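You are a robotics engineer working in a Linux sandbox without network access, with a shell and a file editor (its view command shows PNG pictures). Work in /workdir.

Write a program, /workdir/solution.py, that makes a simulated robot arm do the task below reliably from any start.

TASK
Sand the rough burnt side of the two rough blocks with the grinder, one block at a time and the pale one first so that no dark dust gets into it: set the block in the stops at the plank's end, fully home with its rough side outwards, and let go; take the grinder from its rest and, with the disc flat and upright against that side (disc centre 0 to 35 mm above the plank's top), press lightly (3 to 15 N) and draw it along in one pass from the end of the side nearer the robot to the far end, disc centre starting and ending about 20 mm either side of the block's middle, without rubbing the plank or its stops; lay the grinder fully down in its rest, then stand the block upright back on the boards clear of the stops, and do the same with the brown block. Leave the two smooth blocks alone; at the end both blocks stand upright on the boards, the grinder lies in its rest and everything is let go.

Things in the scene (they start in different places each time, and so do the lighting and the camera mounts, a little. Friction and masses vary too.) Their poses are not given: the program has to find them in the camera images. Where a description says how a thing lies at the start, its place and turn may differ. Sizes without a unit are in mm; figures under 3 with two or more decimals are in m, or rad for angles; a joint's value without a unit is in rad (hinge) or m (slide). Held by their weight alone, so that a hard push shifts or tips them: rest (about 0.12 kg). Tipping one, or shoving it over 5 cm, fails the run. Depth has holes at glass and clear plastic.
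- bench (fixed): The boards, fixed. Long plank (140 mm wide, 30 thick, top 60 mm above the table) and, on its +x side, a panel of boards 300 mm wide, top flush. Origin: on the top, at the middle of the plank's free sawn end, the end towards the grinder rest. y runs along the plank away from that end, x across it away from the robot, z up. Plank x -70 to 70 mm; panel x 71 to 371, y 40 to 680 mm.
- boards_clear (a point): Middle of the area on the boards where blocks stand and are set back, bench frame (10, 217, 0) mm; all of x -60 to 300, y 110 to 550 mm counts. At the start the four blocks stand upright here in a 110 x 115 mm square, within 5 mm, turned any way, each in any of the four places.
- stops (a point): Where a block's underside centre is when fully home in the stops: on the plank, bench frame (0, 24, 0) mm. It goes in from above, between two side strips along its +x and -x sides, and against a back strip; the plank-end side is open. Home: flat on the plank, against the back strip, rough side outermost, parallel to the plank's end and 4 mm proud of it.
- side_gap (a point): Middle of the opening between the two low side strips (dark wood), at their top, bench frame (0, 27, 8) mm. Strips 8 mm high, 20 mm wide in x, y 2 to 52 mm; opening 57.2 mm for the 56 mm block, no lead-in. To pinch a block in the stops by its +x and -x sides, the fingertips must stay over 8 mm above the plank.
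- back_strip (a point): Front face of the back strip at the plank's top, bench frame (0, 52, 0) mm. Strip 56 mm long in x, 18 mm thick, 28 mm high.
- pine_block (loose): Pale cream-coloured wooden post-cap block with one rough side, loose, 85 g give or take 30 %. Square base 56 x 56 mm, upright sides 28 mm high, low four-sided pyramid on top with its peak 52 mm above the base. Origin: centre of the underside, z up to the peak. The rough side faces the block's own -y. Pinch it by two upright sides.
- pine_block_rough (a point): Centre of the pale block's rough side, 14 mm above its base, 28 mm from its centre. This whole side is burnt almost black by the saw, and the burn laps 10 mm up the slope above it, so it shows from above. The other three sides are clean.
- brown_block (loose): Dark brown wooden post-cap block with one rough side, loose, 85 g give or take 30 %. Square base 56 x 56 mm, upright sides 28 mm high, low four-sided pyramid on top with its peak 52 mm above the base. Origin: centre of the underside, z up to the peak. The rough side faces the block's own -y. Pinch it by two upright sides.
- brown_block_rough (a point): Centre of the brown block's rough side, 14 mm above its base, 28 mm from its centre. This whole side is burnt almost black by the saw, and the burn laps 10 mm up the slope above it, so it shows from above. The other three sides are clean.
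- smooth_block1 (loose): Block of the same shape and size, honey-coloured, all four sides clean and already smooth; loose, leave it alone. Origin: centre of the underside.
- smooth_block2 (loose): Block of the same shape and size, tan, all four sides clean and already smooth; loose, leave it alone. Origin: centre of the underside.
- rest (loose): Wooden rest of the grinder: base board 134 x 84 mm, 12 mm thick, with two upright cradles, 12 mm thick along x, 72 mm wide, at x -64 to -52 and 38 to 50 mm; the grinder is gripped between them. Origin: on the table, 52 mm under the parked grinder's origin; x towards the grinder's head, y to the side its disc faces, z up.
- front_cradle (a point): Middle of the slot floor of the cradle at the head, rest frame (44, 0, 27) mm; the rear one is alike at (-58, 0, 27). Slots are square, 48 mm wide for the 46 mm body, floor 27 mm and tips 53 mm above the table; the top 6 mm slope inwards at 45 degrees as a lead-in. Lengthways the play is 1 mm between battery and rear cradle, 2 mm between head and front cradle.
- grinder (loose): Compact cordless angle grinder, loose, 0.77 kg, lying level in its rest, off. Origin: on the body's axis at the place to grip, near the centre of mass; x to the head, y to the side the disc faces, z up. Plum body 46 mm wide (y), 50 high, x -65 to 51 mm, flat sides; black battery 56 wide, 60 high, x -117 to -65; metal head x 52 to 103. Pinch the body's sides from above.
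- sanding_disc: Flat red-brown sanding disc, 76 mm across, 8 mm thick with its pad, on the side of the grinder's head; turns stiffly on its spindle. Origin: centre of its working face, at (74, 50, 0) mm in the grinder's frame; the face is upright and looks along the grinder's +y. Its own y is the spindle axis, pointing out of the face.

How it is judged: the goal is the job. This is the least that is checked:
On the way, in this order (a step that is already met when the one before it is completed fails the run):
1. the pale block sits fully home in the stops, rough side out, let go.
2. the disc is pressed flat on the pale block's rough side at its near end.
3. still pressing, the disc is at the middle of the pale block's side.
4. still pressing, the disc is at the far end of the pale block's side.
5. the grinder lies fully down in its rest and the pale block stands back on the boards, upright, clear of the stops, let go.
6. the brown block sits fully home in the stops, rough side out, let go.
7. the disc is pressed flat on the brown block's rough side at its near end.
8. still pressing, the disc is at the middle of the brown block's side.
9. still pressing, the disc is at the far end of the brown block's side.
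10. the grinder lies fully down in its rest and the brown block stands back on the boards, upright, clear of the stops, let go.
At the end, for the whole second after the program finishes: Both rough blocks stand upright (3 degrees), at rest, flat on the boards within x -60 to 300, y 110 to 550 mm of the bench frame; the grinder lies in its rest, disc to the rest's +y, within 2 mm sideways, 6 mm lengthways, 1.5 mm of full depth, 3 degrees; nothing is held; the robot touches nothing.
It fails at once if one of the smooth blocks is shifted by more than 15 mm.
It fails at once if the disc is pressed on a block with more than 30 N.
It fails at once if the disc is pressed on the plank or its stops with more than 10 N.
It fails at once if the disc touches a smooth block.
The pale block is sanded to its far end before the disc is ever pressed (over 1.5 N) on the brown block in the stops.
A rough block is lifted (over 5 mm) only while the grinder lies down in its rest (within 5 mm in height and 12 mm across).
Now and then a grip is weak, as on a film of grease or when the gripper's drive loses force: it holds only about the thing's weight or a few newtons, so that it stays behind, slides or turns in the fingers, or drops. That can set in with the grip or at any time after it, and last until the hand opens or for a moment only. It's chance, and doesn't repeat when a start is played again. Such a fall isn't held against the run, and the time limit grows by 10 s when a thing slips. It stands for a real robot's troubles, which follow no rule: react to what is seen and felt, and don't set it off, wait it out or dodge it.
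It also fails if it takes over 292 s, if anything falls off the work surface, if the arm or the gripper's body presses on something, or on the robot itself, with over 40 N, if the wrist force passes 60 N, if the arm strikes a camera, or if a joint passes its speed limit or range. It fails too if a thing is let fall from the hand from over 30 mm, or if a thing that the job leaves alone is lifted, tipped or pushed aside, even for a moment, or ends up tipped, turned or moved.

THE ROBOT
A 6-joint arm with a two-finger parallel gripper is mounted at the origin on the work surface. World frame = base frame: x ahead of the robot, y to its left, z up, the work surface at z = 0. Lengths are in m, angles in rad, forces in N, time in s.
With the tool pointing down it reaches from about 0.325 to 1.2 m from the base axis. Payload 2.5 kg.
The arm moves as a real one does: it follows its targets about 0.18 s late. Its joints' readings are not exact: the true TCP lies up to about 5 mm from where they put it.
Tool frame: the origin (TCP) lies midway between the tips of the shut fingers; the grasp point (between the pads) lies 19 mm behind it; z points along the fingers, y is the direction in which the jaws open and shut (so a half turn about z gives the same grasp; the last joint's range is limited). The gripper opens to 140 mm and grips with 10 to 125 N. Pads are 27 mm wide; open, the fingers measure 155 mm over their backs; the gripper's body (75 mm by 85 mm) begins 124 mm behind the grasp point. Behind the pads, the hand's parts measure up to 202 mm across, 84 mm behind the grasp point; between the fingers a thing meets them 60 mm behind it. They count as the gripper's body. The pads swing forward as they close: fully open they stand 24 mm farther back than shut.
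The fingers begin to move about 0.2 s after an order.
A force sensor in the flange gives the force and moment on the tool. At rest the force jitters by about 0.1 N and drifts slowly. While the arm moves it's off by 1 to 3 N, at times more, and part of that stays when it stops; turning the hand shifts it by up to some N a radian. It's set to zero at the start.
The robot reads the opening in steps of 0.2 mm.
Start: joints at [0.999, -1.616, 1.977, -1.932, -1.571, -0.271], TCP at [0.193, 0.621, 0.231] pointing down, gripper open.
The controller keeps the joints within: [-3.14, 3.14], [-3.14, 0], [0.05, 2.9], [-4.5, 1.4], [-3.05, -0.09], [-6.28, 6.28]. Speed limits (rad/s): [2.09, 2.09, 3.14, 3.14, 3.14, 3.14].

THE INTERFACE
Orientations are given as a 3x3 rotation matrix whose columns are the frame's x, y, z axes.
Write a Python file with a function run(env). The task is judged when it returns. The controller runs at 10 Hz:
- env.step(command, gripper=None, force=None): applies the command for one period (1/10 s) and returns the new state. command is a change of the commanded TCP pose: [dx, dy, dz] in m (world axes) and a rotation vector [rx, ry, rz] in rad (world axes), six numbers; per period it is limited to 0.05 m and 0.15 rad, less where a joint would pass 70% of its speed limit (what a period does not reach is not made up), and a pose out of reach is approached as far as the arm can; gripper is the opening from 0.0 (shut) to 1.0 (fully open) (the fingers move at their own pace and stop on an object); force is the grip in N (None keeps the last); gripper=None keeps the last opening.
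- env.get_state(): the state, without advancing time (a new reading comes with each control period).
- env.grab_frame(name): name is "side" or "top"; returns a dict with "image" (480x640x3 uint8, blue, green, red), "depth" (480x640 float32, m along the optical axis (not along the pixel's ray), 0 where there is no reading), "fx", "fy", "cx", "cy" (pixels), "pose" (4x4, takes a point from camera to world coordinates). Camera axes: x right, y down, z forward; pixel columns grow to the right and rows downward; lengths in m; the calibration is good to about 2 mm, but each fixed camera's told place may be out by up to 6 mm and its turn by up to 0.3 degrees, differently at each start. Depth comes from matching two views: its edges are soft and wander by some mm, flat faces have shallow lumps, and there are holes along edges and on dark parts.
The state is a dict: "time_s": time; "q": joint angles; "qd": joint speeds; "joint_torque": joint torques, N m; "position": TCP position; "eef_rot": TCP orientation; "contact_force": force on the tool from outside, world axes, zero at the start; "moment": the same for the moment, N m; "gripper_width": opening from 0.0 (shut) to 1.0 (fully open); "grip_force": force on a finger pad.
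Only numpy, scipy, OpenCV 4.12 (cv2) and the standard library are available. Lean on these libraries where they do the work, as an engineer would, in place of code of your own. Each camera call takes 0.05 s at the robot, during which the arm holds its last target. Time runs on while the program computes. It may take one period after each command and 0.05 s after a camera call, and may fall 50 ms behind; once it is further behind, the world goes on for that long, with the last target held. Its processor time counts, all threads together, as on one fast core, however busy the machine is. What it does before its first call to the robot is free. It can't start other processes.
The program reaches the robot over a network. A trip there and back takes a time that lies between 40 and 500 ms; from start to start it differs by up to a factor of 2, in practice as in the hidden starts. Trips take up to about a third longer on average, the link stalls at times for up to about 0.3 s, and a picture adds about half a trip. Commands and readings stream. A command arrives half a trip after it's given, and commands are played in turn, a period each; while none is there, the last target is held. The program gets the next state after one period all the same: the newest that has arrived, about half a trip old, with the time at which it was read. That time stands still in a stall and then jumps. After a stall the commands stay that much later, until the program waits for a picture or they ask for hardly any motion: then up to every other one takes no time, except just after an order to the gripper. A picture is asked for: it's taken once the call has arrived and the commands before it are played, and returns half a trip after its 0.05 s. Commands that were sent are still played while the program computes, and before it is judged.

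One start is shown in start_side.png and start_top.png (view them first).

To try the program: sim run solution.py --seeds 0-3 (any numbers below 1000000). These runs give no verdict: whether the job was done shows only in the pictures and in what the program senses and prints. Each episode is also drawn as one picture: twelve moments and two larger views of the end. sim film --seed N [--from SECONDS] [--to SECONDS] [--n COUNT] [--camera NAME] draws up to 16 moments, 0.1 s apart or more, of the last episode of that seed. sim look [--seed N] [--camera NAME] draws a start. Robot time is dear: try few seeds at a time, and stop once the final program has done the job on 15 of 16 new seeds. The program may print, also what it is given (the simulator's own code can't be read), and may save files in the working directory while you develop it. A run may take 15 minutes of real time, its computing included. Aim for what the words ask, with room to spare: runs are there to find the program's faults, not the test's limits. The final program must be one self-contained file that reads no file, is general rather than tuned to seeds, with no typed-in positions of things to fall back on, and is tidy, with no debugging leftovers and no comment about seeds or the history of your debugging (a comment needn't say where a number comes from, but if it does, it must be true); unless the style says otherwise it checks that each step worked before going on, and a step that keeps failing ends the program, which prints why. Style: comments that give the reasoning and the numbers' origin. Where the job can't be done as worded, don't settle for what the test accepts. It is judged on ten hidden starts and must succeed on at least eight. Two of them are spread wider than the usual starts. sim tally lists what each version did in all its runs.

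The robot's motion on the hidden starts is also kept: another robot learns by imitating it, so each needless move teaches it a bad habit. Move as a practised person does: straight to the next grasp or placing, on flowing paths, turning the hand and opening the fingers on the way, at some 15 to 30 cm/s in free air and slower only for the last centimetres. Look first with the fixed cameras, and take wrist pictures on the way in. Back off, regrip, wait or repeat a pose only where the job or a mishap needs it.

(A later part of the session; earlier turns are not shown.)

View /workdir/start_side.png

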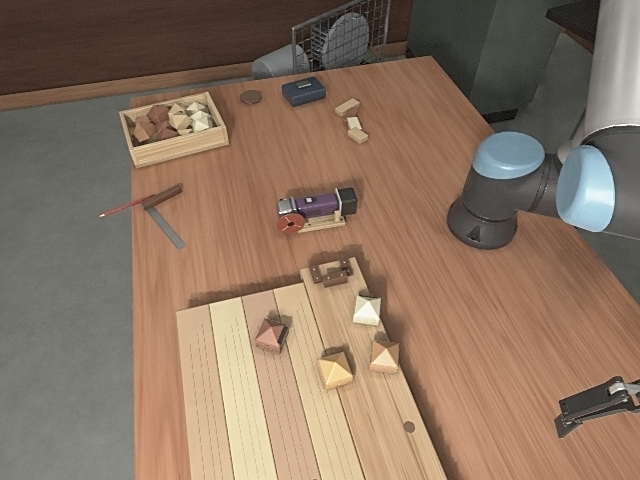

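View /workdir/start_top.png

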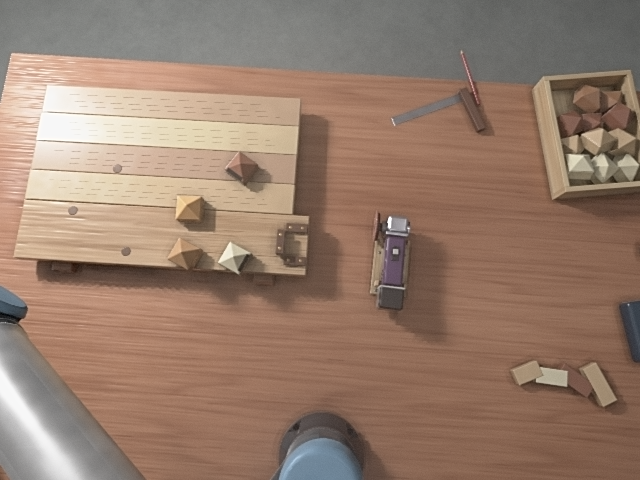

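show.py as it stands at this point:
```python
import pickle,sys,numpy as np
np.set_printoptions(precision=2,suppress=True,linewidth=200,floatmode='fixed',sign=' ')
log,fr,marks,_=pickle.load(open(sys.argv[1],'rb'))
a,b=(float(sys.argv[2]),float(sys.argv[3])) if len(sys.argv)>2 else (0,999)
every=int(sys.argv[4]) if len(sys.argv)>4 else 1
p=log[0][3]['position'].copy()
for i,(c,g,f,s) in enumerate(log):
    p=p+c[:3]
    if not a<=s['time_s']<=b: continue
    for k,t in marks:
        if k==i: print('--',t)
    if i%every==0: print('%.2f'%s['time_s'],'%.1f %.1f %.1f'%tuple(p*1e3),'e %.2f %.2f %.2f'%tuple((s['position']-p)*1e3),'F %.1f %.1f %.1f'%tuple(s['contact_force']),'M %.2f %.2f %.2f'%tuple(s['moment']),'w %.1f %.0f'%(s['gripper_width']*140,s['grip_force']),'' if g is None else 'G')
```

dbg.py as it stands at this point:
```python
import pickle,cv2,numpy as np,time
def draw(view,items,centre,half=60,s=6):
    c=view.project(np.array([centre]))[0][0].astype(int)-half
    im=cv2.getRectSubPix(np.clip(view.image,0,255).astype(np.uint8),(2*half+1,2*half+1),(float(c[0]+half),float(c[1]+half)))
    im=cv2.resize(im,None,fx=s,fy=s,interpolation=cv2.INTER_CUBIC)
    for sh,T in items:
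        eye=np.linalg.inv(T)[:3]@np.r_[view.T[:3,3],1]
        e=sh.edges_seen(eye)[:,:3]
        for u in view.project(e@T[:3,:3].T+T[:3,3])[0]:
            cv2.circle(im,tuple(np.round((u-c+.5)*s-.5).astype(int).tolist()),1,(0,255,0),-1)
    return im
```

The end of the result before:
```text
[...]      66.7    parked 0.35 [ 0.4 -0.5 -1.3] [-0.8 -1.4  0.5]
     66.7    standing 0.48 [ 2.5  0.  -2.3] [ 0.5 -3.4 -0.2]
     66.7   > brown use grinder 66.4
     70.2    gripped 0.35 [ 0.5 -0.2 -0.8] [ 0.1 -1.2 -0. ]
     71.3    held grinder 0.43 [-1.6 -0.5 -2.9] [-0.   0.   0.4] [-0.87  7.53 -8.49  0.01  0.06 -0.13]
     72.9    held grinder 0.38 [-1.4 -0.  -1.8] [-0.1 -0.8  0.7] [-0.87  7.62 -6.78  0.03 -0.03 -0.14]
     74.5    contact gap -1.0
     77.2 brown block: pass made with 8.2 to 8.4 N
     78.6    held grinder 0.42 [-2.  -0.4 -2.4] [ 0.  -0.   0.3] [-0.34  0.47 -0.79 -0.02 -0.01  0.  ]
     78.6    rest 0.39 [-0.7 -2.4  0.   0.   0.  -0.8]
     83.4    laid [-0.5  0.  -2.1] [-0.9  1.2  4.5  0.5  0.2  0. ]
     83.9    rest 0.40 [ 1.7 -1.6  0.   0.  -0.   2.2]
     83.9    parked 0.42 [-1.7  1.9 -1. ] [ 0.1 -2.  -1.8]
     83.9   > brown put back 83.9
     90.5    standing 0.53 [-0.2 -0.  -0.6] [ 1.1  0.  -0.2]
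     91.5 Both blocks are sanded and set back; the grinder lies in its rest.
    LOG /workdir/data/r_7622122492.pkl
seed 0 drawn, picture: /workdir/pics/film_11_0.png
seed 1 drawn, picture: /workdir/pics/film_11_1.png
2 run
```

```bash
cd /workdir; python3 show.py data/r_7622122492.pkl 37 46 | cut -c1-130; echo; python3 show.py data/r_7622122492.pkl 61 63.2| cut -c1-130; echo SEED0; python3 show.py data/r_7628940031.pkl 3 7 2| cut -c1-130;  python3 show.py data/r_7628940031.pkl 17 23.3 2| cut -c1-130; python3 show.py data/r_7628940031.pkl 26 29 | cut -c1-130;python3 show.py data/r_7628940031.pkl 46 60 2| cut -c1-130
```

```bash
cd /workdir; cat > fr.py <<'E'
from lib import *
from dbg import *
import sys
def load(path):
    log,fr,marks,_=pickle.load(open(path,'rb'))
    first={f[0]:View(f[3]) for f in fr[:2]}; B=find_bench(list(first.values()))
    return B,[(f[2],View(f[3],first[f[0]]),f[0]) for f in fr],first
if __name__=='__main__':
    ims=[]
    for a in sys.argv[1:]:
        p,ts=a.split(':'); B,F,_=load('data/r_%s.pkl'%p)
        for t in ts.split(','):
            s,v,n=min(F,key=lambda f:abs(f[0]['time_s']-float(t)))
            im=draw(v,[],s['position']+UP*.015,45,5); cv2.putText(im,'%s %.1f'%(p[-4:],s['time_s']),(5,20),0,.6,(0,255,0)); ims.append(im)
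    while len(ims)%4: ims.append(ims[0]*0)
    cv2.imwrite('o.png',np.vstack([np.hstack(ims[i:i+4]) for i in range(0,len(ims),4)]))
E
python3 fr.py 7628940031:7,17.1,23.2,28,64.7 7622122492:6.7,40.8,45.7
```

View /workdir/o.png

```text
37.02 469.7 186.1 72.0 e 0.11 -0.07 12.35 F -7.3 0.8 0.5 M 0.01 0.04 -0.05 w 82.0 0 
37.12 469.7 186.1 72.0 e 0.02 -0.01 7.07 F -7.3 1.1 -0.6 M 0.01 0.02 -0.04 w 82.0 0 
37.23 469.7 186.1 72.0 e -0.03 0.00 3.14 F -7.2 1.0 -0.0 M 0.01 0.03 -0.05 w 82.0 0 G
37.33 469.7 186.1 72.0 e -0.08 -0.01 1.09 F -7.1 1.2 0.3 M 0.01 0.02 -0.04 w 82.0 0 
37.42 469.7 186.1 72.0 e -0.06 0.01 0.35 F -7.0 1.7 -0.0 M 0.01 0.03 -0.04 w 82.0 0 
37.52 469.7 186.1 72.0 e -0.03 0.00 0.10 F -7.0 1.5 -0.1 M 0.01 0.02 -0.04 w 61.7 0 
37.62 469.7 186.1 72.0 e 0.21 0.02 0.23 F -7.8 1.4 4.0 M -0.03 0.30 -0.04 w 54.9 21 
37.73 469.7 186.1 75.5 e 0.22 0.01 -3.23 F -8.6 1.5 4.4 M -0.05 0.45 -0.05 w 54.9 21 
37.83 469.7 186.1 85.8 e 0.10 0.01 -13.44 F -7.4 1.6 -0.7 M 0.01 0.04 -0.04 w 54.9 21 
37.92 469.7 186.1 102.9 e -0.21 -0.01 -28.94 F -7.6 1.9 -1.3 M 0.02 0.04 -0.03 w 54.9 21 
38.02 469.7 186.0 121.1 e -0.28 0.04 -40.98 F -7.9 1.0 -2.1 M 0.02 0.05 -0.05 w 54.9 21 
38.12 470.9 181.2 132.7 e -1.37 4.88 -40.75 F -7.8 1.7 -1.2 M 0.01 0.04 -0.03 w 54.9 21 
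38.23 474.4 167.3 139.0 e -4.50 18.49 -31.64 F -6.2 1.8 -1.5 M 0.09 0.05 -0.04 w 54.9 21 
38.33 479.8 146.3 140.0 e -8.91 36.77 -18.49 F -8.0 1.3 0.3 M 0.19 0.09 -0.06 w 54.9 21 
38.42 484.4 127.9 140.0 e -11.37 46.75 -8.47 F -7.5 3.5 -0.1 M 0.21 0.10 -0.04 w 54.9 21 
38.52 488.4 112.0 140.0 e -11.61 47.83 -3.19 F -6.5 1.7 0.1 M 0.07 0.05 -0.03 w 54.9 21 
38.62 492.1 97.4 140.0 e -10.92 45.06 -1.11 F -5.1 0.5 -0.8 M -0.00 0.02 -0.02 w 54.9 21 
38.73 495.7 83.5 140.0 e -10.24 42.03 -0.40 F -6.4 -0.2 0.1 M -0.03 0.02 -0.01 w 55.2 16 
38.82 499.1 70.0 140.0 e -10.10 41.12 -0.20 F -4.4 -0.7 0.3 M -0.02 0.02 0.00 w 54.2 28 
38.92 502.5 56.6 140.0 e -9.51 38.60 -0.09 F -4.7 0.5 -1.5 M -0.01 0.01 0.01 w 54.2 28 
39.02 506.0 42.9 140.0 e -9.46 38.23 -0.09 F -4.9 1.1 -0.4 M -0.00 0.01 0.01 w 54.2 28 
39.12 509.5 28.8 140.0 e -9.59 38.68 -0.06 F -2.7 0.0 -0.9 M 0.01 -0.00 0.01 w 54.2 28 
39.23 513.3 13.8 140.0 e -9.96 40.09 -0.06 F -2.5 1.3 -0.0 M 0.01 0.01 0.02 w 54.2 28 
39.33 517.6 -2.9 140.0 e -10.67 42.90 -0.05 F -2.4 2.6 -1.0 M 0.04 0.00 0.01 w 54.2 28 
39.42 522.7 -22.9 140.0 e -12.04 48.45 -0.07 F -1.4 1.5 -1.5 M 0.05 0.01 0.01 w 54.2 28 
39.52 528.6 -46.4 139.8 e -13.98 56.20 0.12 F -0.3 1.2 -1.0 M 0.08 0.01 -0.01 w 54.2 28 
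39.62 532.9 -63.4 135.5 e -13.65 55.25 4.45 F 1.0 1.3 -0.4 M 0.10 0.01 0.01 w 54.2 28 
39.73 534.9 -71.2 125.8 e -10.29 42.62 13.91 F 1.7 1.9 -0.3 M -0.04 -0.04 -0.02 w 54.2 28 
39.83 535.1 -72.0 112.0 e -5.55 24.34 25.55 F 0.5 1.3 0.1 M -0.16 -0.06 -0.00 w 54.2 28 
39.85 535.1 -72.0 103.5 e -4.56 20.36 32.88 F 0.3 1.1 0.6 M -0.14 -0.07 0.00 w 54.2 28 
40.02 535.1 -72.0 99.0 e -0.78 4.02 22.71 F 2.3 0.8 -1.8 M -0.09 -0.05 -0.03 w 54.2 28 
40.12 535.1 -72.0 96.0 e -0.38 1.44 18.64 F 1.1 2.4 -0.2 M -0.02 -0.03 -0.02 w 54.2 28 
40.23 535.1 -72.0 96.0 e -0.10 0.46 12.15 F 1.3 3.2 -0.7 M 0.02 -0.02 -0.01 w 54.2 28 
40.33 535.1 -72.0 96.0 e -0.11 0.20 6.57 F 1.7 2.5 -1.2 M 0.01 -0.02 -0.02 w 54.2 28 
40.42 535.1 -72.0 96.0 e -0.14 0.13 2.66 F 2.0 2.6 -0.3 M 0.04 -0.02 -0.01 w 54.2 28 
40.52 535.1 -72.0 96.0 e -0.14 0.08 0.87 F 1.9 2.3 -0.6 M 0.03 -0.02 -0.03 w 54.2 28 
--    hover 0.44 0.47 [ 0.82  2.52 -0.08] [-0.4 -2.6 -2.2] [-0.5 -0.1  0.3]
40.92 534.7 -70.7 93.9 e 0.33 -1.23 2.04 F 2.1 2.4 -0.1 M 0.03 -0.02 -0.04 w 54.2 28 
41.02 534.1 -68.7 89.4 e 0.91 -3.09 6.46 F 1.9 2.5 0.4 M 0.02 -0.03 -0.03 w 54.2 28 
41.12 533.9 -67.5 84.5 e 1.03 -3.71 10.11 F 2.4 2.2 0.5 M 0.01 -0.03 -0.02 w 54.2 28 
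41.22 533.8 -67.1 82.1 e 0.72 -2.76 9.60 F 2.5 1.7 0.0 M 0.03 -0.02 -0.03 w 54.2 28 
41.32 533.8 -67.1 82.1 e 0.31 -1.40 5.62 F 1.6 2.6 -0.2 M 0.04 -0.02 -0.02 w 54.2 28 
41.42 533.8 -67.1 82.1 e 0.00 -0.50 2.35 F 0.9 1.8 0.1 M 0.04 -0.02 -0.01 w 54.2 28 
41.52 533.8 -67.1 82.1 e 0.28 -0.40 1.23 F -2.5 2.6 15.9 M 0.34 1.88 -0.02 w 54.2 29 
41.62 533.8 -67.1 82.1 e 0.53 -0.44 1.03 F -4.0 3.1 17.7 M 0.36 2.39 -0.03 w 54.2 29 
41.72 533.8 -67.1 82.1 e 0.66 -0.21 0.59 F 5.9 2.0 1.1 M 0.01 -1.88 0.04 w 54.2 28 
41.82 533.8 -67.1 82.1 e 0.66 -0.17 0.47 F 6.0 1.9 1.4 M 0.05 -1.92 0.04 w 54.2 28 
41.92 533.8 -67.1 82.1 e 0.67 -0.16 0.44 F 6.0 2.1 1.3 M 0.06 -1.93 0.04 w 54.2 28 
42.02 533.8 -67.1 82.1 e 0.67 -0.16 0.45 F 6.0 2.1 1.3 M 0.06 -1.92 0.05 w 54.2 28 
42.12 533.8 -67.1 81.4 e 0.68 -0.19 1.11 F 6.2 1.9 1.5 M 0.06 -1.91 0.04 w 54.2 28 
42.22 533.8 -67.0 80.8 e 0.68 -0.23 1.74 F 6.0 2.3 1.4 M 0.10 -1.89 0.04 w 54.2 28 
42.32 533.8 -67.0 80.5 e 0.66 -0.20 1.65 F 6.5 2.4 1.6 M 0.16 -1.93 0.04 w 54.2 28 
42.42 533.8 -67.0 80.2 e 0.69 -0.21 1.49 F 6.3 2.7 1.3 M 0.19 -2.00 0.05 w 54.2 28 
42.52 533.8 -67.0 79.7 e 0.68 -0.18 1.54 F 6.8 2.6 1.0 M 0.18 -2.01 0.05 w 54.2 28 
42.62 533.8 -67.0 79.3 e 0.70 -0.21 1.64 F 6.4 2.8 1.0 M 0.19 -2.00 0.05 w 54.2 28 
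42.72 533.8 -66.9 78.9 e 0.68 -0.18 1.54 F 6.6 2.7 1.0 M 0.18 -2.01 0.06 w 54.2 28 
42.82 533.8 -66.9 78.5 e 0.71 -0.19 1.57 F 6.5 2.2 0.7 M 0.18 -2.02 0.06 w 54.2 28 
42.92 533.8 -66.9 78.1 e 0.72 -0.18 1.60 F 6.2 2.3 0.5 M 0.18 -2.02 0.06 w 54.2 28 
43.02 533.8 -66.9 77.7 e 0.71 -0.18 1.56 F 6.2 2.4 0.9 M 0.18 -2.02 0.06 w 54.2 28 
43.12 533.8 -66.8 77.3 e 0.71 -0.17 1.57 F 6.2 2.4 0.6 M 0.18 -2.02 0.06 w 54.2 28 
43.22 533.8 -66.8 76.9 e 0.71 -0.18 1.58 F 6.2 2.8 0.9 M 0.18 -2.01 0.06 w 54.2 28 
43.32 533.8 -66.8 76.5 e 0.71 -0.20 1.59 F 6.2 2.7 0.8 M 0.19 -2.01 0.06 w 54.2 28 
43.41 533.8 -66.8 76.1 e 0.71 -0.19 1.60 F 6.6 2.6 0.8 M 0.18 -2.03 0.07 w 54.2 28 
43.52 533.8 -66.8 75.8 e 0.72 -0.19 1.54 F 6.9 2.5 0.7 M 0.19 -2.02 0.06 w 54.2 28 
43.62 533.8 -66.7 75.3 e 0.72 -0.19 1.58 F 7.1 2.6 0.6 M 0.19 -2.02 0.06 w 54.2 28 
43.72 533.8 -66.7 74.9 e 0.73 -0.20 1.59 F 7.3 2.4 0.5 M 0.19 -2.02 0.05 w 54.2 28 
43.82 533.8 -66.7 74.5 e 0.70 -0.21 1.55 F 7.7 2.3 0.5 M 0.19 -2.01 0.05 w 54.2 28 
43.92 533.8 -66.7 74.1 e 0.74 -0.28 1.66 F 5.5 1.3 5.2 M 0.02 -1.17 0.06 w 54.2 28 
44.02 533.8 -66.6 73.8 e 0.83 -0.41 1.77 F 0.9 2.5 14.5 M 0.45 0.56 0.04 w 54.4 29 
44.11 533.7 -66.3 73.8 e 0.97 -0.86 1.69 F -3.8 4.5 24.5 M 1.14 2.39 -0.01 w 54.4 30 
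44.22 533.7 -66.0 73.8 e 1.21 -1.15 1.65 F -5.3 4.5 29.5 M 1.17 3.05 -0.02 w 54.4 30 
44.32 533.7 -66.0 73.8 e 1.29 -1.15 1.64 F -6.2 2.8 30.3 M 0.54 3.38 -0.01 w 54.4 30 
44.42 533.7 -66.0 73.8 e 1.32 -1.06 1.63 F -5.4 0.9 28.7 M -0.21 3.01 -0.01 w 54.4 30 
44.52 533.7 -66.0 73.8 e 1.37 -1.05 1.64 F -4.2 0.0 27.4 M -0.49 2.63 -0.01 w 54.4 30 
44.62 533.7 -66.0 73.8 e 1.41 -1.02 1.64 F -3.9 -0.4 26.9 M -0.58 2.50 -0.02 w 54.4 30 
44.72 533.7 -66.0 73.8 e 1.41 -1.05 1.64 F -3.8 -0.4 26.7 M -0.62 2.50 -0.01 w 54.4 30 
44.82 533.7 -66.0 73.8 e 1.40 -1.05 1.64 F -3.8 -0.7 26.6 M -0.64 2.50 -0.00 w 54.4 30 
44.92 533.7 -66.0 73.8 e 1.40 -1.05 1.62 F -3.8 -0.8 26.6 M -0.70 2.50 -0.01 w 54.4 30 
45.02 533.7 -66.0 73.8 e 1.41 -1.05 1.64 F -3.7 -0.8 26.7 M -0.73 2.49 -0.01 w 54.4 30 
45.12 533.7 -66.0 73.8 e 1.40 -1.05 1.63 F -3.7 -0.8 26.5 M -0.74 2.49 -0.01 w 54.4 30 
--    back True [ 0.  -1.4  1.7] [-5.7 -3.1 26.4 -0.8  2.5  0. ]
45.22 533.7 -66.0 73.8 e 1.41 -1.06 1.63 F -3.9 -0.9 26.7 M -0.75 2.49 0.00 w 54.4 30 
45.32 533.7 -66.0 73.8 e 1.40 -1.04 1.63 F -3.8 -0.9 26.6 M -0.76 2.49 -0.01 w 54.4 30 G
45.42 533.7 -66.0 73.8 e 1.40 -1.03 1.62 F -3.6 -0.9 26.5 M -0.76 2.49 -0.00 w 54.4 30 
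45.52 533.7 -66.0 73.8 e 1.40 -1.04 1.64 F -3.8 -0.9 26.3 M -0.76 2.50 -0.00 w 54.4 30 
--    standing 0.48 [0.1 2.  1.7] [ 0.8  0.7 -0.5]
--    home [-0.  -5.2  0.   0.   0.   0.9]
-- brown block, seat block: the block is not home
45.83 533.7 -66.0 77.2 e -0.01 0.02 -3.38 F 1.7 1.2 0.0 M 0.01 -0.02 -0.02 w 82.0 0 G
45.92 533.7 -66.0 87.2 e -0.08 0.06 -13.24 F 1.7 1.5 -0.1 M 0.03 -0.01 -0.02 w 82.0 0 

61.07 540.3 -201.3 35.0 e 0.15 0.03 12.39 F -0.4 9.1 -0.2 M 0.04 -0.05 -0.13 w 82.0 0 
61.17 540.3 -201.3 35.0 e 0.09 0.01 7.04 F 0.2 9.6 -0.0 M 0.04 -0.04 -0.15 w 82.0 0 
61.27 540.3 -201.3 35.0 e -0.00 0.04 3.09 F 0.9 9.4 -0.3 M 0.04 -0.05 -0.15 w 82.0 0 G
61.37 540.3 -201.3 35.0 e -0.07 0.06 1.07 F -0.0 8.6 -0.1 M 0.04 -0.06 -0.14 w 82.0 0 
61.47 540.3 -201.3 35.0 e -0.03 0.02 0.36 F 0.1 8.6 0.3 M 0.04 -0.04 -0.14 w 82.0 0 
61.57 540.3 -201.3 35.0 e -0.00 0.03 0.12 F 0.2 8.3 -0.0 M 0.04 -0.05 -0.13 w 61.7 0 
61.67 540.3 -201.3 35.0 e 0.48 -0.32 0.58 F 0.4 9.4 10.2 M 0.56 -0.04 -0.21 w 43.4 100 
--    gripped 0.35 [ 0.8  0.3 -0.4] [-0.1 -1.4 -0.5]
61.98 540.3 -201.3 38.4 e 0.25 -0.19 -3.21 F 1.1 8.5 2.2 M -0.22 -0.35 -0.10 w 45.6 18 
62.08 540.3 -201.3 48.7 e 0.14 -0.11 -13.39 F 0.8 8.2 -0.6 M -0.29 -0.31 -0.13 w 45.6 18 
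62.17 540.3 -201.3 63.3 e -0.17 0.05 -26.32 F 0.6 7.9 -2.3 M -0.42 -0.04 -0.14 w 45.6 17 
62.27 540.3 -201.3 73.6 e -0.25 0.06 -30.57 F -0.0 7.7 -2.6 M -0.45 -0.03 -0.13 w 45.6 14 
62.38 540.3 -201.3 77.0 e -0.08 -0.03 -23.56 F 0.8 8.5 -2.5 M -0.16 -0.06 -0.13 w 45.6 11 
62.48 540.3 -201.3 77.0 e 0.09 -0.08 -12.70 F 0.4 9.3 -2.0 M 0.02 -0.06 -0.15 w 44.9 18 
62.58 540.3 -201.3 77.0 e 0.15 -0.09 -5.30 F 0.5 8.7 -1.3 M -0.00 -0.06 -0.14 w 44.3 18 
62.67 540.3 -201.3 77.0 e 0.22 -0.13 -1.76 F 0.7 9.1 -0.2 M 0.04 -0.05 -0.15 w 32.1 0 
-- brown block, use grinder: it has left the fingers
62.77 540.3 -201.3 77.0 e 0.09 -0.06 -0.59 F 1.4 8.9 -0.9 M 0.03 -0.07 -0.14 w 31.9 0 G
62.88 540.3 -201.3 77.0 e 0.07 -0.04 -0.18 F 1.4 8.3 -1.1 M 0.04 -0.07 -0.14 w 31.9 0 
62.98 540.3 -201.3 77.0 e -0.00 -0.01 -0.08 F 1.4 8.6 -1.2 M 0.04 -0.08 -0.14 w 31.9 0 
63.08 540.3 -201.3 77.0 e -0.01 0.01 -0.04 F 1.2 8.6 -1.1 M 0.04 -0.07 -0.14 w 52.2 0 
63.17 540.3 -201.3 77.0 e -0.01 0.01 -0.03 F 1.5 8.9 -1.2 M 0.04 -0.08 -0.14 w 77.3 0 
SEED0
3.09 533.2 260.5 119.7 e -16.17 18.08 37.87 F 5.4 -2.4 0.7 M -0.23 -0.27 -0.04 w 82.0 0 
3.29 533.2 260.5 89.3 e -2.32 3.11 45.07 F 5.5 -3.8 0.4 M -0.18 -0.24 -0.04 w 82.0 0 
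3.49 533.2 260.5 79.2 e -0.16 0.37 23.64 F 4.7 -2.5 -1.0 M -0.10 -0.16 -0.03 w 82.0 0 
3.69 533.2 260.5 72.0 e -0.12 0.03 12.84 F 4.8 -3.5 -0.3 M -0.11 -0.17 -0.03 w 82.0 0 
3.89 533.2 260.5 72.0 e -0.07 -0.01 3.49 F 5.3 -3.5 -0.5 M -0.11 -0.18 -0.04 w 82.0 0 G
4.09 533.2 260.5 72.0 e -0.04 -0.02 0.43 F 4.8 -2.6 0.1 M -0.09 -0.17 -0.04 w 82.0 0 
4.29 533.2 260.5 72.0 e 0.19 0.01 0.24 F 5.0 -3.2 3.5 M -0.22 -0.21 -0.04 w 54.9 21 
4.49 533.2 260.5 84.8 e 0.17 0.02 -12.52 F 5.6 -2.9 -0.3 M -0.10 -0.29 -0.04 w 54.9 21 
4.69 533.2 260.5 119.0 e -0.30 -0.06 -40.77 F 4.7 -3.7 -2.2 M -0.10 -0.18 -0.04 w 54.9 21 
4.89 534.3 244.9 138.2 e -1.07 15.48 -35.16 F 5.3 -2.8 -1.4 M -0.05 -0.17 -0.05 w 54.9 21 
5.09 537.5 198.8 140.0 e -3.39 53.96 -11.18 F 4.3 -1.5 -1.6 M 0.11 -0.15 -0.04 w 54.9 21 
5.29 541.1 146.3 140.0 e -4.61 73.79 -1.54 F 5.2 -1.9 -1.4 M 0.07 -0.15 -0.05 w 54.9 21 
5.49 544.7 94.8 140.0 e -4.64 76.08 -0.18 F 2.9 -2.0 -0.3 M -0.05 -0.12 -0.02 w 54.9 21 
5.69 548.4 41.4 140.0 e -4.76 78.29 -0.05 F 1.6 0.3 0.0 M 0.01 -0.04 -0.00 w 54.9 21 
5.89 551.0 3.6 134.1 e -3.71 63.62 5.79 F -0.4 -1.3 -0.4 M -0.04 -0.01 0.00 w 54.9 21 
6.09 551.4 -3.2 110.7 e -1.09 24.95 26.62 F -1.1 0.0 -1.3 M -0.17 0.02 0.00 w 54.9 21 
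6.29 551.4 -3.2 98.8 e 0.08 4.08 22.87 F -2.4 -0.6 -0.4 M -0.07 0.05 -0.00 w 54.9 21 
6.49 551.4 -3.2 96.0 e -0.13 0.51 8.61 F -2.6 0.3 -1.4 M 0.01 0.06 0.00 w 54.9 21 
6.69 551.4 -3.2 96.0 e -0.18 0.10 1.31 F -1.6 1.0 -1.0 M 0.04 0.06 0.00 w 54.9 21 
--    hover 0.51 0.55 [-0.52  1.44  0.01] [-0.3  0.6 -1.8] [ 3.8 -0.  -0.9]
17.26 552.2 0.9 89.5 e -0.86 -3.93 6.38 F -2.0 0.2 -0.9 M -0.01 0.06 0.01 w 55.0 18 
17.46 552.5 2.8 82.0 e -0.62 -3.72 10.41 F -2.5 -0.7 -1.2 M -0.03 0.08 0.01 w 55.0 18 
17.66 552.5 2.8 82.0 e -0.27 -0.84 3.07 F -3.0 0.4 -1.8 M 0.02 0.08 0.01 w 55.0 18 
17.86 552.5 2.8 81.6 e -0.16 -0.05 0.70 F -2.5 1.2 -1.3 M 0.04 0.08 -0.00 w 55.0 18 
18.06 552.5 2.8 80.6 e -0.10 0.01 1.20 F -2.1 0.8 -0.9 M 0.05 0.07 0.00 w 55.0 18 
18.26 552.5 2.8 80.0 e -0.09 0.02 0.99 F -2.3 0.4 -0.9 M 0.03 0.07 0.00 w 55.0 18 
18.46 552.5 2.8 79.2 e -0.09 0.03 1.11 F -2.1 -0.0 -0.8 M 0.01 0.07 0.01 w 55.0 18 
18.66 552.5 2.8 78.5 e -0.10 0.04 1.01 F -1.9 0.3 -1.2 M 0.02 0.07 0.01 w 55.0 18 
18.86 552.5 2.8 77.7 e -0.08 0.02 1.09 F -2.1 0.4 -0.9 M 0.02 0.07 0.01 w 55.0 18 
19.06 552.5 2.8 76.9 e -0.10 0.02 1.04 F -1.7 -0.3 -0.8 M 0.01 0.04 0.01 w 55.0 18 
19.26 552.5 2.8 76.5 e -0.08 0.03 0.73 F -1.9 0.4 -1.1 M 0.02 0.05 0.00 w 55.0 18 
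19.46 552.6 3.0 75.2 e -0.11 -0.18 1.39 F -2.1 0.3 -1.1 M 0.02 0.06 0.00 w 55.0 18 
19.66 552.6 3.2 74.3 e -0.11 -0.18 1.40 F -1.9 1.0 -0.7 M 0.04 0.06 0.00 w 55.0 18 
19.86 552.6 3.3 73.2 e -0.11 -0.18 1.44 F -1.9 0.4 -0.6 M 0.03 0.06 0.00 w 55.0 18 
20.06 552.7 4.1 73.2 e -0.16 -0.84 0.49 F -1.7 0.6 -0.6 M 0.05 0.06 -0.00 w 55.0 18 
20.26 552.7 4.7 73.2 e -0.14 -0.85 0.03 F -1.8 0.6 -0.1 M -0.01 0.08 0.00 w 55.0 18 
20.46 552.8 5.3 73.2 e -0.09 -0.91 0.02 F -2.0 -0.2 0.3 M -0.10 0.17 0.00 w 55.0 18 
20.66 552.8 5.8 73.2 e -0.09 -0.86 0.02 F -1.7 -0.3 0.1 M -0.11 0.19 -0.00 w 55.0 18 
20.86 552.9 6.4 73.2 e -0.12 -0.88 0.01 F -1.9 -0.5 0.6 M -0.12 0.20 0.00 w 55.0 18 
21.06 552.9 7.0 73.2 e -0.10 -0.90 0.02 F -2.4 -1.4 0.1 M -0.47 0.24 -0.01 w 55.0 18 
21.26 553.0 7.5 73.2 e -0.10 -0.92 0.02 F -2.3 -1.3 0.4 M -0.46 0.25 -0.02 w 55.0 18 
21.46 553.0 8.0 73.2 e -0.11 -0.89 0.01 F -2.6 -0.6 0.1 M -0.45 0.26 -0.01 w 55.0 18 
21.66 553.1 8.6 73.2 e -0.11 -0.92 0.02 F -2.5 -0.8 -0.3 M -0.45 0.24 -0.02 w 55.0 18 
21.86 553.2 9.1 73.2 e -0.11 -0.88 0.01 F -2.3 -1.1 -0.0 M -0.45 0.25 -0.01 w 55.0 18 
22.06 553.2 9.3 73.2 e -0.10 -0.52 -0.01 F -2.6 -0.8 0.2 M -0.45 0.26 -0.01 w 55.0 18 
22.26 553.2 9.3 73.2 e -0.04 -0.18 0.01 F -2.6 -1.0 -0.1 M -0.48 0.27 -0.02 w 55.0 18 
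--    back False [0.  4.  1.2] [-0.6 -1.4  0.9 -0.5  0.2 -0. ]
22.46 553.2 9.3 72.2 e -0.03 -0.12 1.00 F -2.8 -0.5 0.6 M -0.38 0.37 -0.02 w 55.0 18 
22.66 553.2 9.3 72.0 e -0.01 -0.03 0.66 F -3.3 0.3 1.5 M 0.05 0.47 -0.01 w 55.0 18 
22.86 553.2 9.3 72.0 e -0.01 -0.00 0.15 F -2.7 0.8 1.3 M 0.06 0.45 -0.02 w 55.0 18 
--    standing 0.51 [-0.5  3.1  1.4] [ 2.9  1.4 -0.3]
--    home [ 0.   0.1  0.   0.   0.  -0.9]
--   > pale use grinder 23.2
23.28 553.2 9.3 75.3 e -0.02 0.01 -3.31 F -1.9 0.2 -0.2 M 0.02 0.06 0.00 w 82.0 0 G
26.08 527.3 -292.8 33.0 e -0.06 0.05 3.53 F 6.2 -6.2 0.6 M -0.20 -0.24 -0.07 w 82.0 0 G
26.18 527.3 -292.8 33.0 e -0.09 0.07 1.25 F 6.2 -6.6 -0.2 M -0.22 -0.23 -0.06 w 82.0 0 
26.28 527.3 -292.8 33.0 e -0.05 0.03 0.44 F 6.0 -6.3 -0.4 M -0.21 -0.22 -0.07 w 82.0 0 
26.38 527.3 -292.8 33.0 e -0.03 0.04 0.13 F 5.8 -6.8 -0.7 M -0.23 -0.21 -0.06 w 65.9 0 
26.48 527.3 -292.8 33.0 e 0.18 -0.13 0.33 F 4.7 -5.4 15.2 M 0.56 0.46 -0.12 w 43.6 99 
--    gripped 0.39 [ 1.  -5.7 -0.7] [-0.1 -0.9  0.4]
26.81 527.3 -292.8 36.4 e 0.17 -0.17 -3.22 F 7.0 -7.6 0.9 M -0.39 -0.50 -0.03 w 45.6 15 
26.91 527.3 -292.8 46.7 e 0.13 -0.12 -13.43 F 7.0 -7.3 -1.6 M -0.47 -0.50 -0.06 w 45.7 14 
26.92 527.3 -292.8 61.3 e 0.09 -0.11 -28.01 F 6.9 -7.6 -1.7 M -0.52 -0.45 -0.06 w 45.7 14 
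26.92 527.3 -292.8 71.6 e 0.09 -0.11 -38.26 F 6.9 -7.6 -1.7 M -0.52 -0.45 -0.06 w 45.7 14 
27.21 527.3 -292.8 75.0 e 0.03 -0.01 -31.10 F 5.9 -5.8 -1.2 M -0.06 -0.21 -0.08 w 45.6 10 
27.31 527.3 -292.8 75.0 e -0.12 0.06 -27.63 F 7.0 -7.7 -4.3 M -0.64 -0.28 -0.07 w 45.4 14 
27.41 527.3 -292.8 75.0 e -0.11 0.02 -19.22 F 6.5 -6.6 -1.9 M -0.39 -0.26 -0.07 w 45.3 14 
27.51 527.3 -292.8 75.0 e 0.03 -0.01 -9.96 F 6.7 -5.0 -0.7 M -0.03 -0.20 -0.07 w 45.1 14 
--    held grinder 0.39 [ -1.5   0.2 -38.1] [0.  0.1 0.1] [ 7.84 -6.8  -6.72 -0.27 -0.19 -0.06]
-- grinder: it slips in the fingers; laying it down for a new grip
28.06 527.3 -292.8 77.6 e -0.48 0.46 -3.25 F 6.0 -6.3 -7.8 M -0.25 -0.15 -0.07 w 39.1 104 
28.16 527.3 -292.8 85.4 e -0.47 0.47 -10.97 F 5.9 -6.2 -8.2 M -0.25 -0.15 -0.07 w 39.1 104 
28.26 527.3 -292.8 97.8 e -0.56 0.54 -22.23 F 5.4 -6.1 -8.9 M -0.25 -0.15 -0.06 w 39.1 104 
28.36 527.5 -292.8 107.0 e -0.83 0.63 -27.48 F 6.3 -6.1 -8.3 M -0.25 -0.16 -0.05 w 39.1 104 
28.46 527.8 -292.8 111.6 e -1.06 0.59 -24.12 F 5.6 -6.4 -8.8 M -0.24 -0.14 -0.08 w 39.1 104 
28.56 528.5 -292.9 113.8 e -1.51 0.42 -16.80 F 6.2 -6.8 -7.7 M -0.25 -0.19 -0.08 w 39.1 104 
28.66 528.5 -292.9 113.8 e -1.18 0.31 -9.06 F 6.9 -5.8 -6.4 M -0.22 -0.22 -0.07 w 39.1 104 
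28.76 528.5 -292.9 113.8 e -0.79 0.30 -4.18 F 6.4 -5.5 -6.7 M -0.21 -0.23 -0.07 w 39.1 104 
28.86 528.5 -292.9 113.8 e -0.52 0.36 -1.85 F 5.8 -5.6 -7.7 M -0.23 -0.22 -0.06 w 39.1 104 
28.96 528.5 -292.9 113.8 e -0.46 0.40 -1.03 F 6.0 -6.0 -7.6 M -0.23 -0.22 -0.06 w 39.1 104 
--    held grinder 0.46 [-2.4  0.4 -3.8] [ 0.  -0.1 -0.3] [-0.24  2.09 -0.59  0.06  0.01  0.01]
--    rest 0.53 [-0.5  0.8 -0.   0.  -0.  -0.6]
46.27 528.8 -290.3 79.3 e -2.23 -0.07 -4.31 F 6.3 -5.3 -7.5 M -0.20 -0.21 -0.06 w 43.4 100 
46.48 528.8 -290.3 79.3 e -1.18 0.24 -2.09 F 6.0 -6.0 -8.4 M -0.23 -0.24 -0.06 w 43.4 100 
46.67 528.8 -290.3 79.3 e -0.53 0.40 -0.76 F 6.2 -6.1 -7.9 M -0.24 -0.24 -0.06 w 43.4 100 
46.88 528.6 -290.3 77.3 e -0.35 0.47 1.42 F 6.3 -6.3 -7.7 M -0.23 -0.25 -0.06 w 43.4 100 
47.08 528.3 -290.4 70.3 e 0.05 0.39 7.60 F 6.2 -6.1 -6.9 M -0.22 -0.25 -0.06 w 43.4 100 
47.27 528.3 -290.4 70.3 e -0.36 0.49 2.02 F 5.8 -5.4 -7.1 M -0.20 -0.23 -0.06 w 43.4 100 
47.48 528.3 -290.4 69.0 e -0.46 0.46 1.08 F 6.0 -6.4 -6.9 M -0.23 -0.24 -0.07 w 43.4 100 
47.67 528.3 -290.4 67.4 e -0.46 0.45 1.79 F 6.2 -6.5 -6.7 M -0.24 -0.24 -0.07 w 43.4 100 
47.88 528.3 -290.4 66.0 e -0.49 0.47 1.53 F 6.6 -6.0 -6.7 M -0.23 -0.24 -0.06 w 43.4 100 
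48.08 528.3 -290.4 64.5 e -0.45 0.44 1.64 F 6.7 -6.2 -7.1 M -0.23 -0.26 -0.08 w 43.4 100 
48.27 528.3 -290.4 63.0 e -0.48 0.46 1.60 F 5.9 -6.6 -6.9 M -0.23 -0.24 -0.06 w 43.4 100 
48.48 528.3 -290.4 61.6 e -0.45 0.45 1.62 F 6.7 -6.4 -6.9 M -0.24 -0.26 -0.06 w 43.4 100 
48.67 528.3 -290.4 60.1 e -0.47 0.46 1.63 F 6.7 -6.2 -6.9 M -0.22 -0.25 -0.07 w 43.4 100 
48.88 528.3 -290.4 59.3 e -0.47 0.45 0.91 F 6.4 -5.6 -6.7 M -0.21 -0.26 -0.06 w 43.4 100 
49.08 528.3 -290.4 52.2 e -0.46 0.46 6.76 F 6.6 -6.0 -6.2 M -0.20 -0.25 -0.07 w 43.4 100 
49.27 528.3 -290.4 42.6 e -0.39 0.38 12.56 F 6.3 -5.7 -6.7 M -0.22 -0.25 -0.06 w 43.4 100 
49.48 528.3 -290.4 40.3 e -0.43 0.40 6.32 F 6.7 -6.9 -7.6 M -0.38 -0.30 -0.08 w 43.4 100 
49.67 528.3 -290.4 40.3 e -0.53 0.47 0.58 F 6.9 -6.5 -7.7 M -0.33 -0.27 -0.10 w 43.4 100 
49.88 528.3 -290.4 39.7 e -0.50 0.45 0.20 F 6.5 -6.4 -7.0 M -0.24 -0.25 -0.05 w 43.4 100 
50.08 528.3 -290.4 39.0 e -0.45 0.45 0.48 F 6.9 -6.4 -7.3 M -0.23 -0.27 -0.04 w 43.4 100 
50.27 528.3 -290.4 38.4 e -0.47 0.45 0.41 F 6.7 -6.3 -7.2 M -0.23 -0.26 -0.04 w 43.4 100 
50.48 528.3 -290.4 37.7 e -0.48 0.46 0.41 F 6.5 -6.3 -7.3 M -0.23 -0.25 -0.03 w 43.4 100 
50.67 528.3 -290.4 37.1 e -0.48 0.45 0.44 F 6.6 -5.8 -7.3 M -0.23 -0.27 -0.05 w 43.4 100 
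50.88 528.3 -290.4 36.6 e -0.49 0.46 0.27 F 6.2 -6.0 -7.2 M -0.23 -0.26 -0.06 w 43.4 100 
51.08 528.3 -290.4 35.8 e -0.47 0.48 0.51 F 6.5 -6.4 -7.2 M -0.24 -0.26 -0.07 w 43.4 100 
51.27 528.3 -290.4 35.3 e -0.46 0.45 0.43 F 6.2 -6.1 -7.2 M -0.23 -0.25 -0.08 w 43.4 100 
51.48 528.3 -290.4 34.6 e -0.46 0.49 0.45 F 6.5 -5.8 -7.4 M -0.22 -0.26 -0.10 w 43.4 100 
51.67 528.3 -290.4 34.1 e -0.33 0.31 0.61 F 5.7 -5.6 -3.1 M -0.07 -0.12 -0.07 w 43.4 100 
--    laid [-0.5  0.  -3.3] [-0.5  0.7  4.8  0.2  0.1 -0. ]
51.88 528.3 -290.4 34.1 e -0.09 0.05 0.35 F 4.5 -5.3 2.2 M 0.13 0.08 -0.03 w 43.4 101 
--    rest 0.49 [-1.2  0.1  0.   0.  -0.  -0.2]
--    parked 0.36 [ 1.8  1.1 -0.3] [ 0.1 -1.1  0.7]
--   > pale put back 52.2
52.34 528.3 -290.4 37.6 e -0.06 -0.02 -3.50 F 6.2 -6.5 -1.1 M -0.22 -0.26 -0.07 w 82.0 0 G
52.54 528.8 -290.3 65.6 e -0.60 0.06 -29.71 F 6.7 -6.4 -1.5 M -0.21 -0.27 -0.07 w 82.0 0 
52.74 529.5 -290.2 110.9 e -1.06 -0.04 -57.76 F 7.0 -5.8 -1.7 M -0.22 -0.28 -0.07 w 82.0 0 
52.94 531.1 -274.9 134.4 e -1.61 -15.61 -43.96 F 6.5 -6.5 -0.5 M -0.23 -0.26 -0.06 w 82.0 0 
53.14 534.7 -228.7 138.0 e -3.92 -54.30 -15.14 F 6.8 -6.6 1.4 M -0.38 -0.26 -0.07 w 82.0 0 
53.34 538.6 -178.5 138.0 e -4.95 -71.90 -2.18 F 5.1 -5.6 -0.3 M -0.29 -0.21 -0.05 w 82.0 0 
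53.54 541.9 -136.0 138.0 e -4.41 -65.76 -0.17 F 5.9 -5.2 -2.0 M -0.10 -0.21 -0.03 w 82.0 0 
53.74 545.2 -92.9 138.0 e -4.37 -63.85 0.06 F 3.9 -1.7 0.4 M -0.04 -0.16 -0.02 w 82.0 0 
53.94 549.3 -40.4 138.0 e -5.12 -73.33 0.05 F 2.6 -0.9 -1.2 M -0.05 -0.11 -0.01 w 82.0 0 
54.14 552.4 -0.0 131.5 e -4.38 -65.82 6.57 F -0.2 -1.5 -0.2 M 0.04 -0.02 0.00 w 82.0 0 
54.34 553.1 9.4 104.0 e -1.57 -28.78 31.06 F -1.6 1.5 0.1 M 0.18 0.04 0.02 w 82.0 0 
54.54 553.2 9.4 84.0 e -0.00 -5.20 32.99 F -1.6 0.9 0.4 M 0.15 0.07 0.01 w 82.0 0 
54.74 553.2 9.3 75.0 e -0.02 -0.56 17.88 F -2.3 1.0 -0.3 M 0.05 0.07 0.00 w 82.0 0 
54.94 553.2 9.3 72.0 e -0.05 -0.02 7.90 F -2.6 0.5 -0.5 M 0.05 0.09 0.00 w 82.0 0 
55.14 553.2 9.3 72.0 e -0.12 0.03 1.30 F -2.1 -0.0 -0.4 M 0.03 0.06 0.01 w 82.0 0 
55.34 553.2 9.3 72.0 e -0.04 -0.00 0.14 F -1.7 0.5 -0.3 M 0.04 0.06 0.00 w 65.9 0 
55.54 553.2 9.3 75.2 e 0.04 0.01 -2.98 F -5.4 1.4 6.5 M 0.34 1.43 -0.03 w 54.9 21 
55.74 553.2 9.3 100.5 e -0.20 0.04 -27.18 F -1.8 -0.1 -2.0 M -0.13 0.07 -0.01 w 54.9 21 
55.94 556.1 11.0 130.9 e -3.14 -1.72 -42.59 F -2.3 -0.4 -3.3 M -0.16 0.07 -0.01 w 54.9 21 
56.14 583.2 27.2 140.0 e -28.47 -17.15 -22.69 F -4.0 -0.6 -1.6 M -0.04 0.19 -0.00 w 54.9 21 
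56.34 628.2 54.0 140.0 e -57.44 -34.58 -4.60 F -3.3 -0.2 -1.5 M -0.09 0.25 0.01 w 54.9 21 
56.54 674.0 81.2 140.0 e -66.40 -40.28 -0.09 F -2.4 -0.0 -1.2 M 0.02 0.15 0.00 w 54.9 21 
56.74 714.3 105.2 138.5 e -62.17 -37.81 1.92 F -1.2 -0.6 -0.9 M 0.03 0.09 0.01 w 54.9 21 
56.94 729.0 113.9 120.5 e -33.64 -20.78 19.30 F -2.1 0.9 -0.2 M 0.09 -0.05 0.01 w 54.9 21 
57.14 729.0 114.0 89.6 e -7.21 -4.69 39.66 F -1.2 0.8 0.2 M 0.11 -0.08 0.01 w 54.9 21 
57.34 729.0 114.0 77.8 e -0.82 -0.60 25.40 F -1.4 -0.4 -1.4 M 0.05 0.02 0.00 w 54.9 21 
57.54 729.0 114.0 75.0 e -0.31 -0.05 8.73 F -1.7 -0.4 -0.8 M 0.03 0.06 0.00 w 54.9 21 
57.74 729.0 114.0 75.0 e -0.23 0.00 1.25 F -2.4 0.1 -0.6 M 0.02 0.07 0.00 w 54.9 21 
57.94 729.0 114.0 74.5 e -0.14 0.02 0.56 F -1.8 0.5 -1.0 M 0.03 0.06 -0.00 w 54.9 21 
58.14 729.0 114.0 73.5 e -0.11 0.03 1.22 F -2.1 0.4 -0.6 M 0.04 0.07 0.01 w 54.9 21 
58.34 729.0 114.0 72.9 e -0.08 0.00 1.04 F -2.2 0.6 -0.4 M 0.03 0.08 0.00 w 54.9 21 
58.54 729.0 114.0 72.0 e -0.10 0.02 1.14 F -2.0 0.7 -0.6 M 0.03 0.06 0.00 w 54.9 21 
58.74 729.0 114.0 71.2 e -0.11 0.01 1.08 F -2.1 0.8 -0.8 M 0.05 0.06 0.00 w 54.9 21 
58.94 729.0 114.0 70.4 e -0.10 0.01 1.12 F -2.1 1.3 -1.0 M 0.06 0.07 -0.00 w 54.9 21 
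59.14 729.0 114.0 70.0 e 0.26 0.00 1.19 F -4.9 0.7 9.0 M 0.08 1.34 -0.01 w 54.9 21 G
59.34 729.0 114.0 70.0 e 0.59 -0.04 1.08 F -7.0 1.1 15.2 M 0.11 2.15 -0.01 w 54.9 22 
--    standing 0.57 [-0.1  1.7  1.3] [2.  0.  0.1]
--   > brown seat block 59.6
59.77 729.0 114.0 83.8 e -0.03 -0.03 -13.75 F -2.1 0.5 -0.4 M 0.03 0.06 -0.01 w 82.0 0 
59.98 728.3 114.2 118.7 e 0.41 -0.24 -41.96 F -1.2 0.0 -1.5 M 0.01 0.04 0.01 w 82.0 0
```

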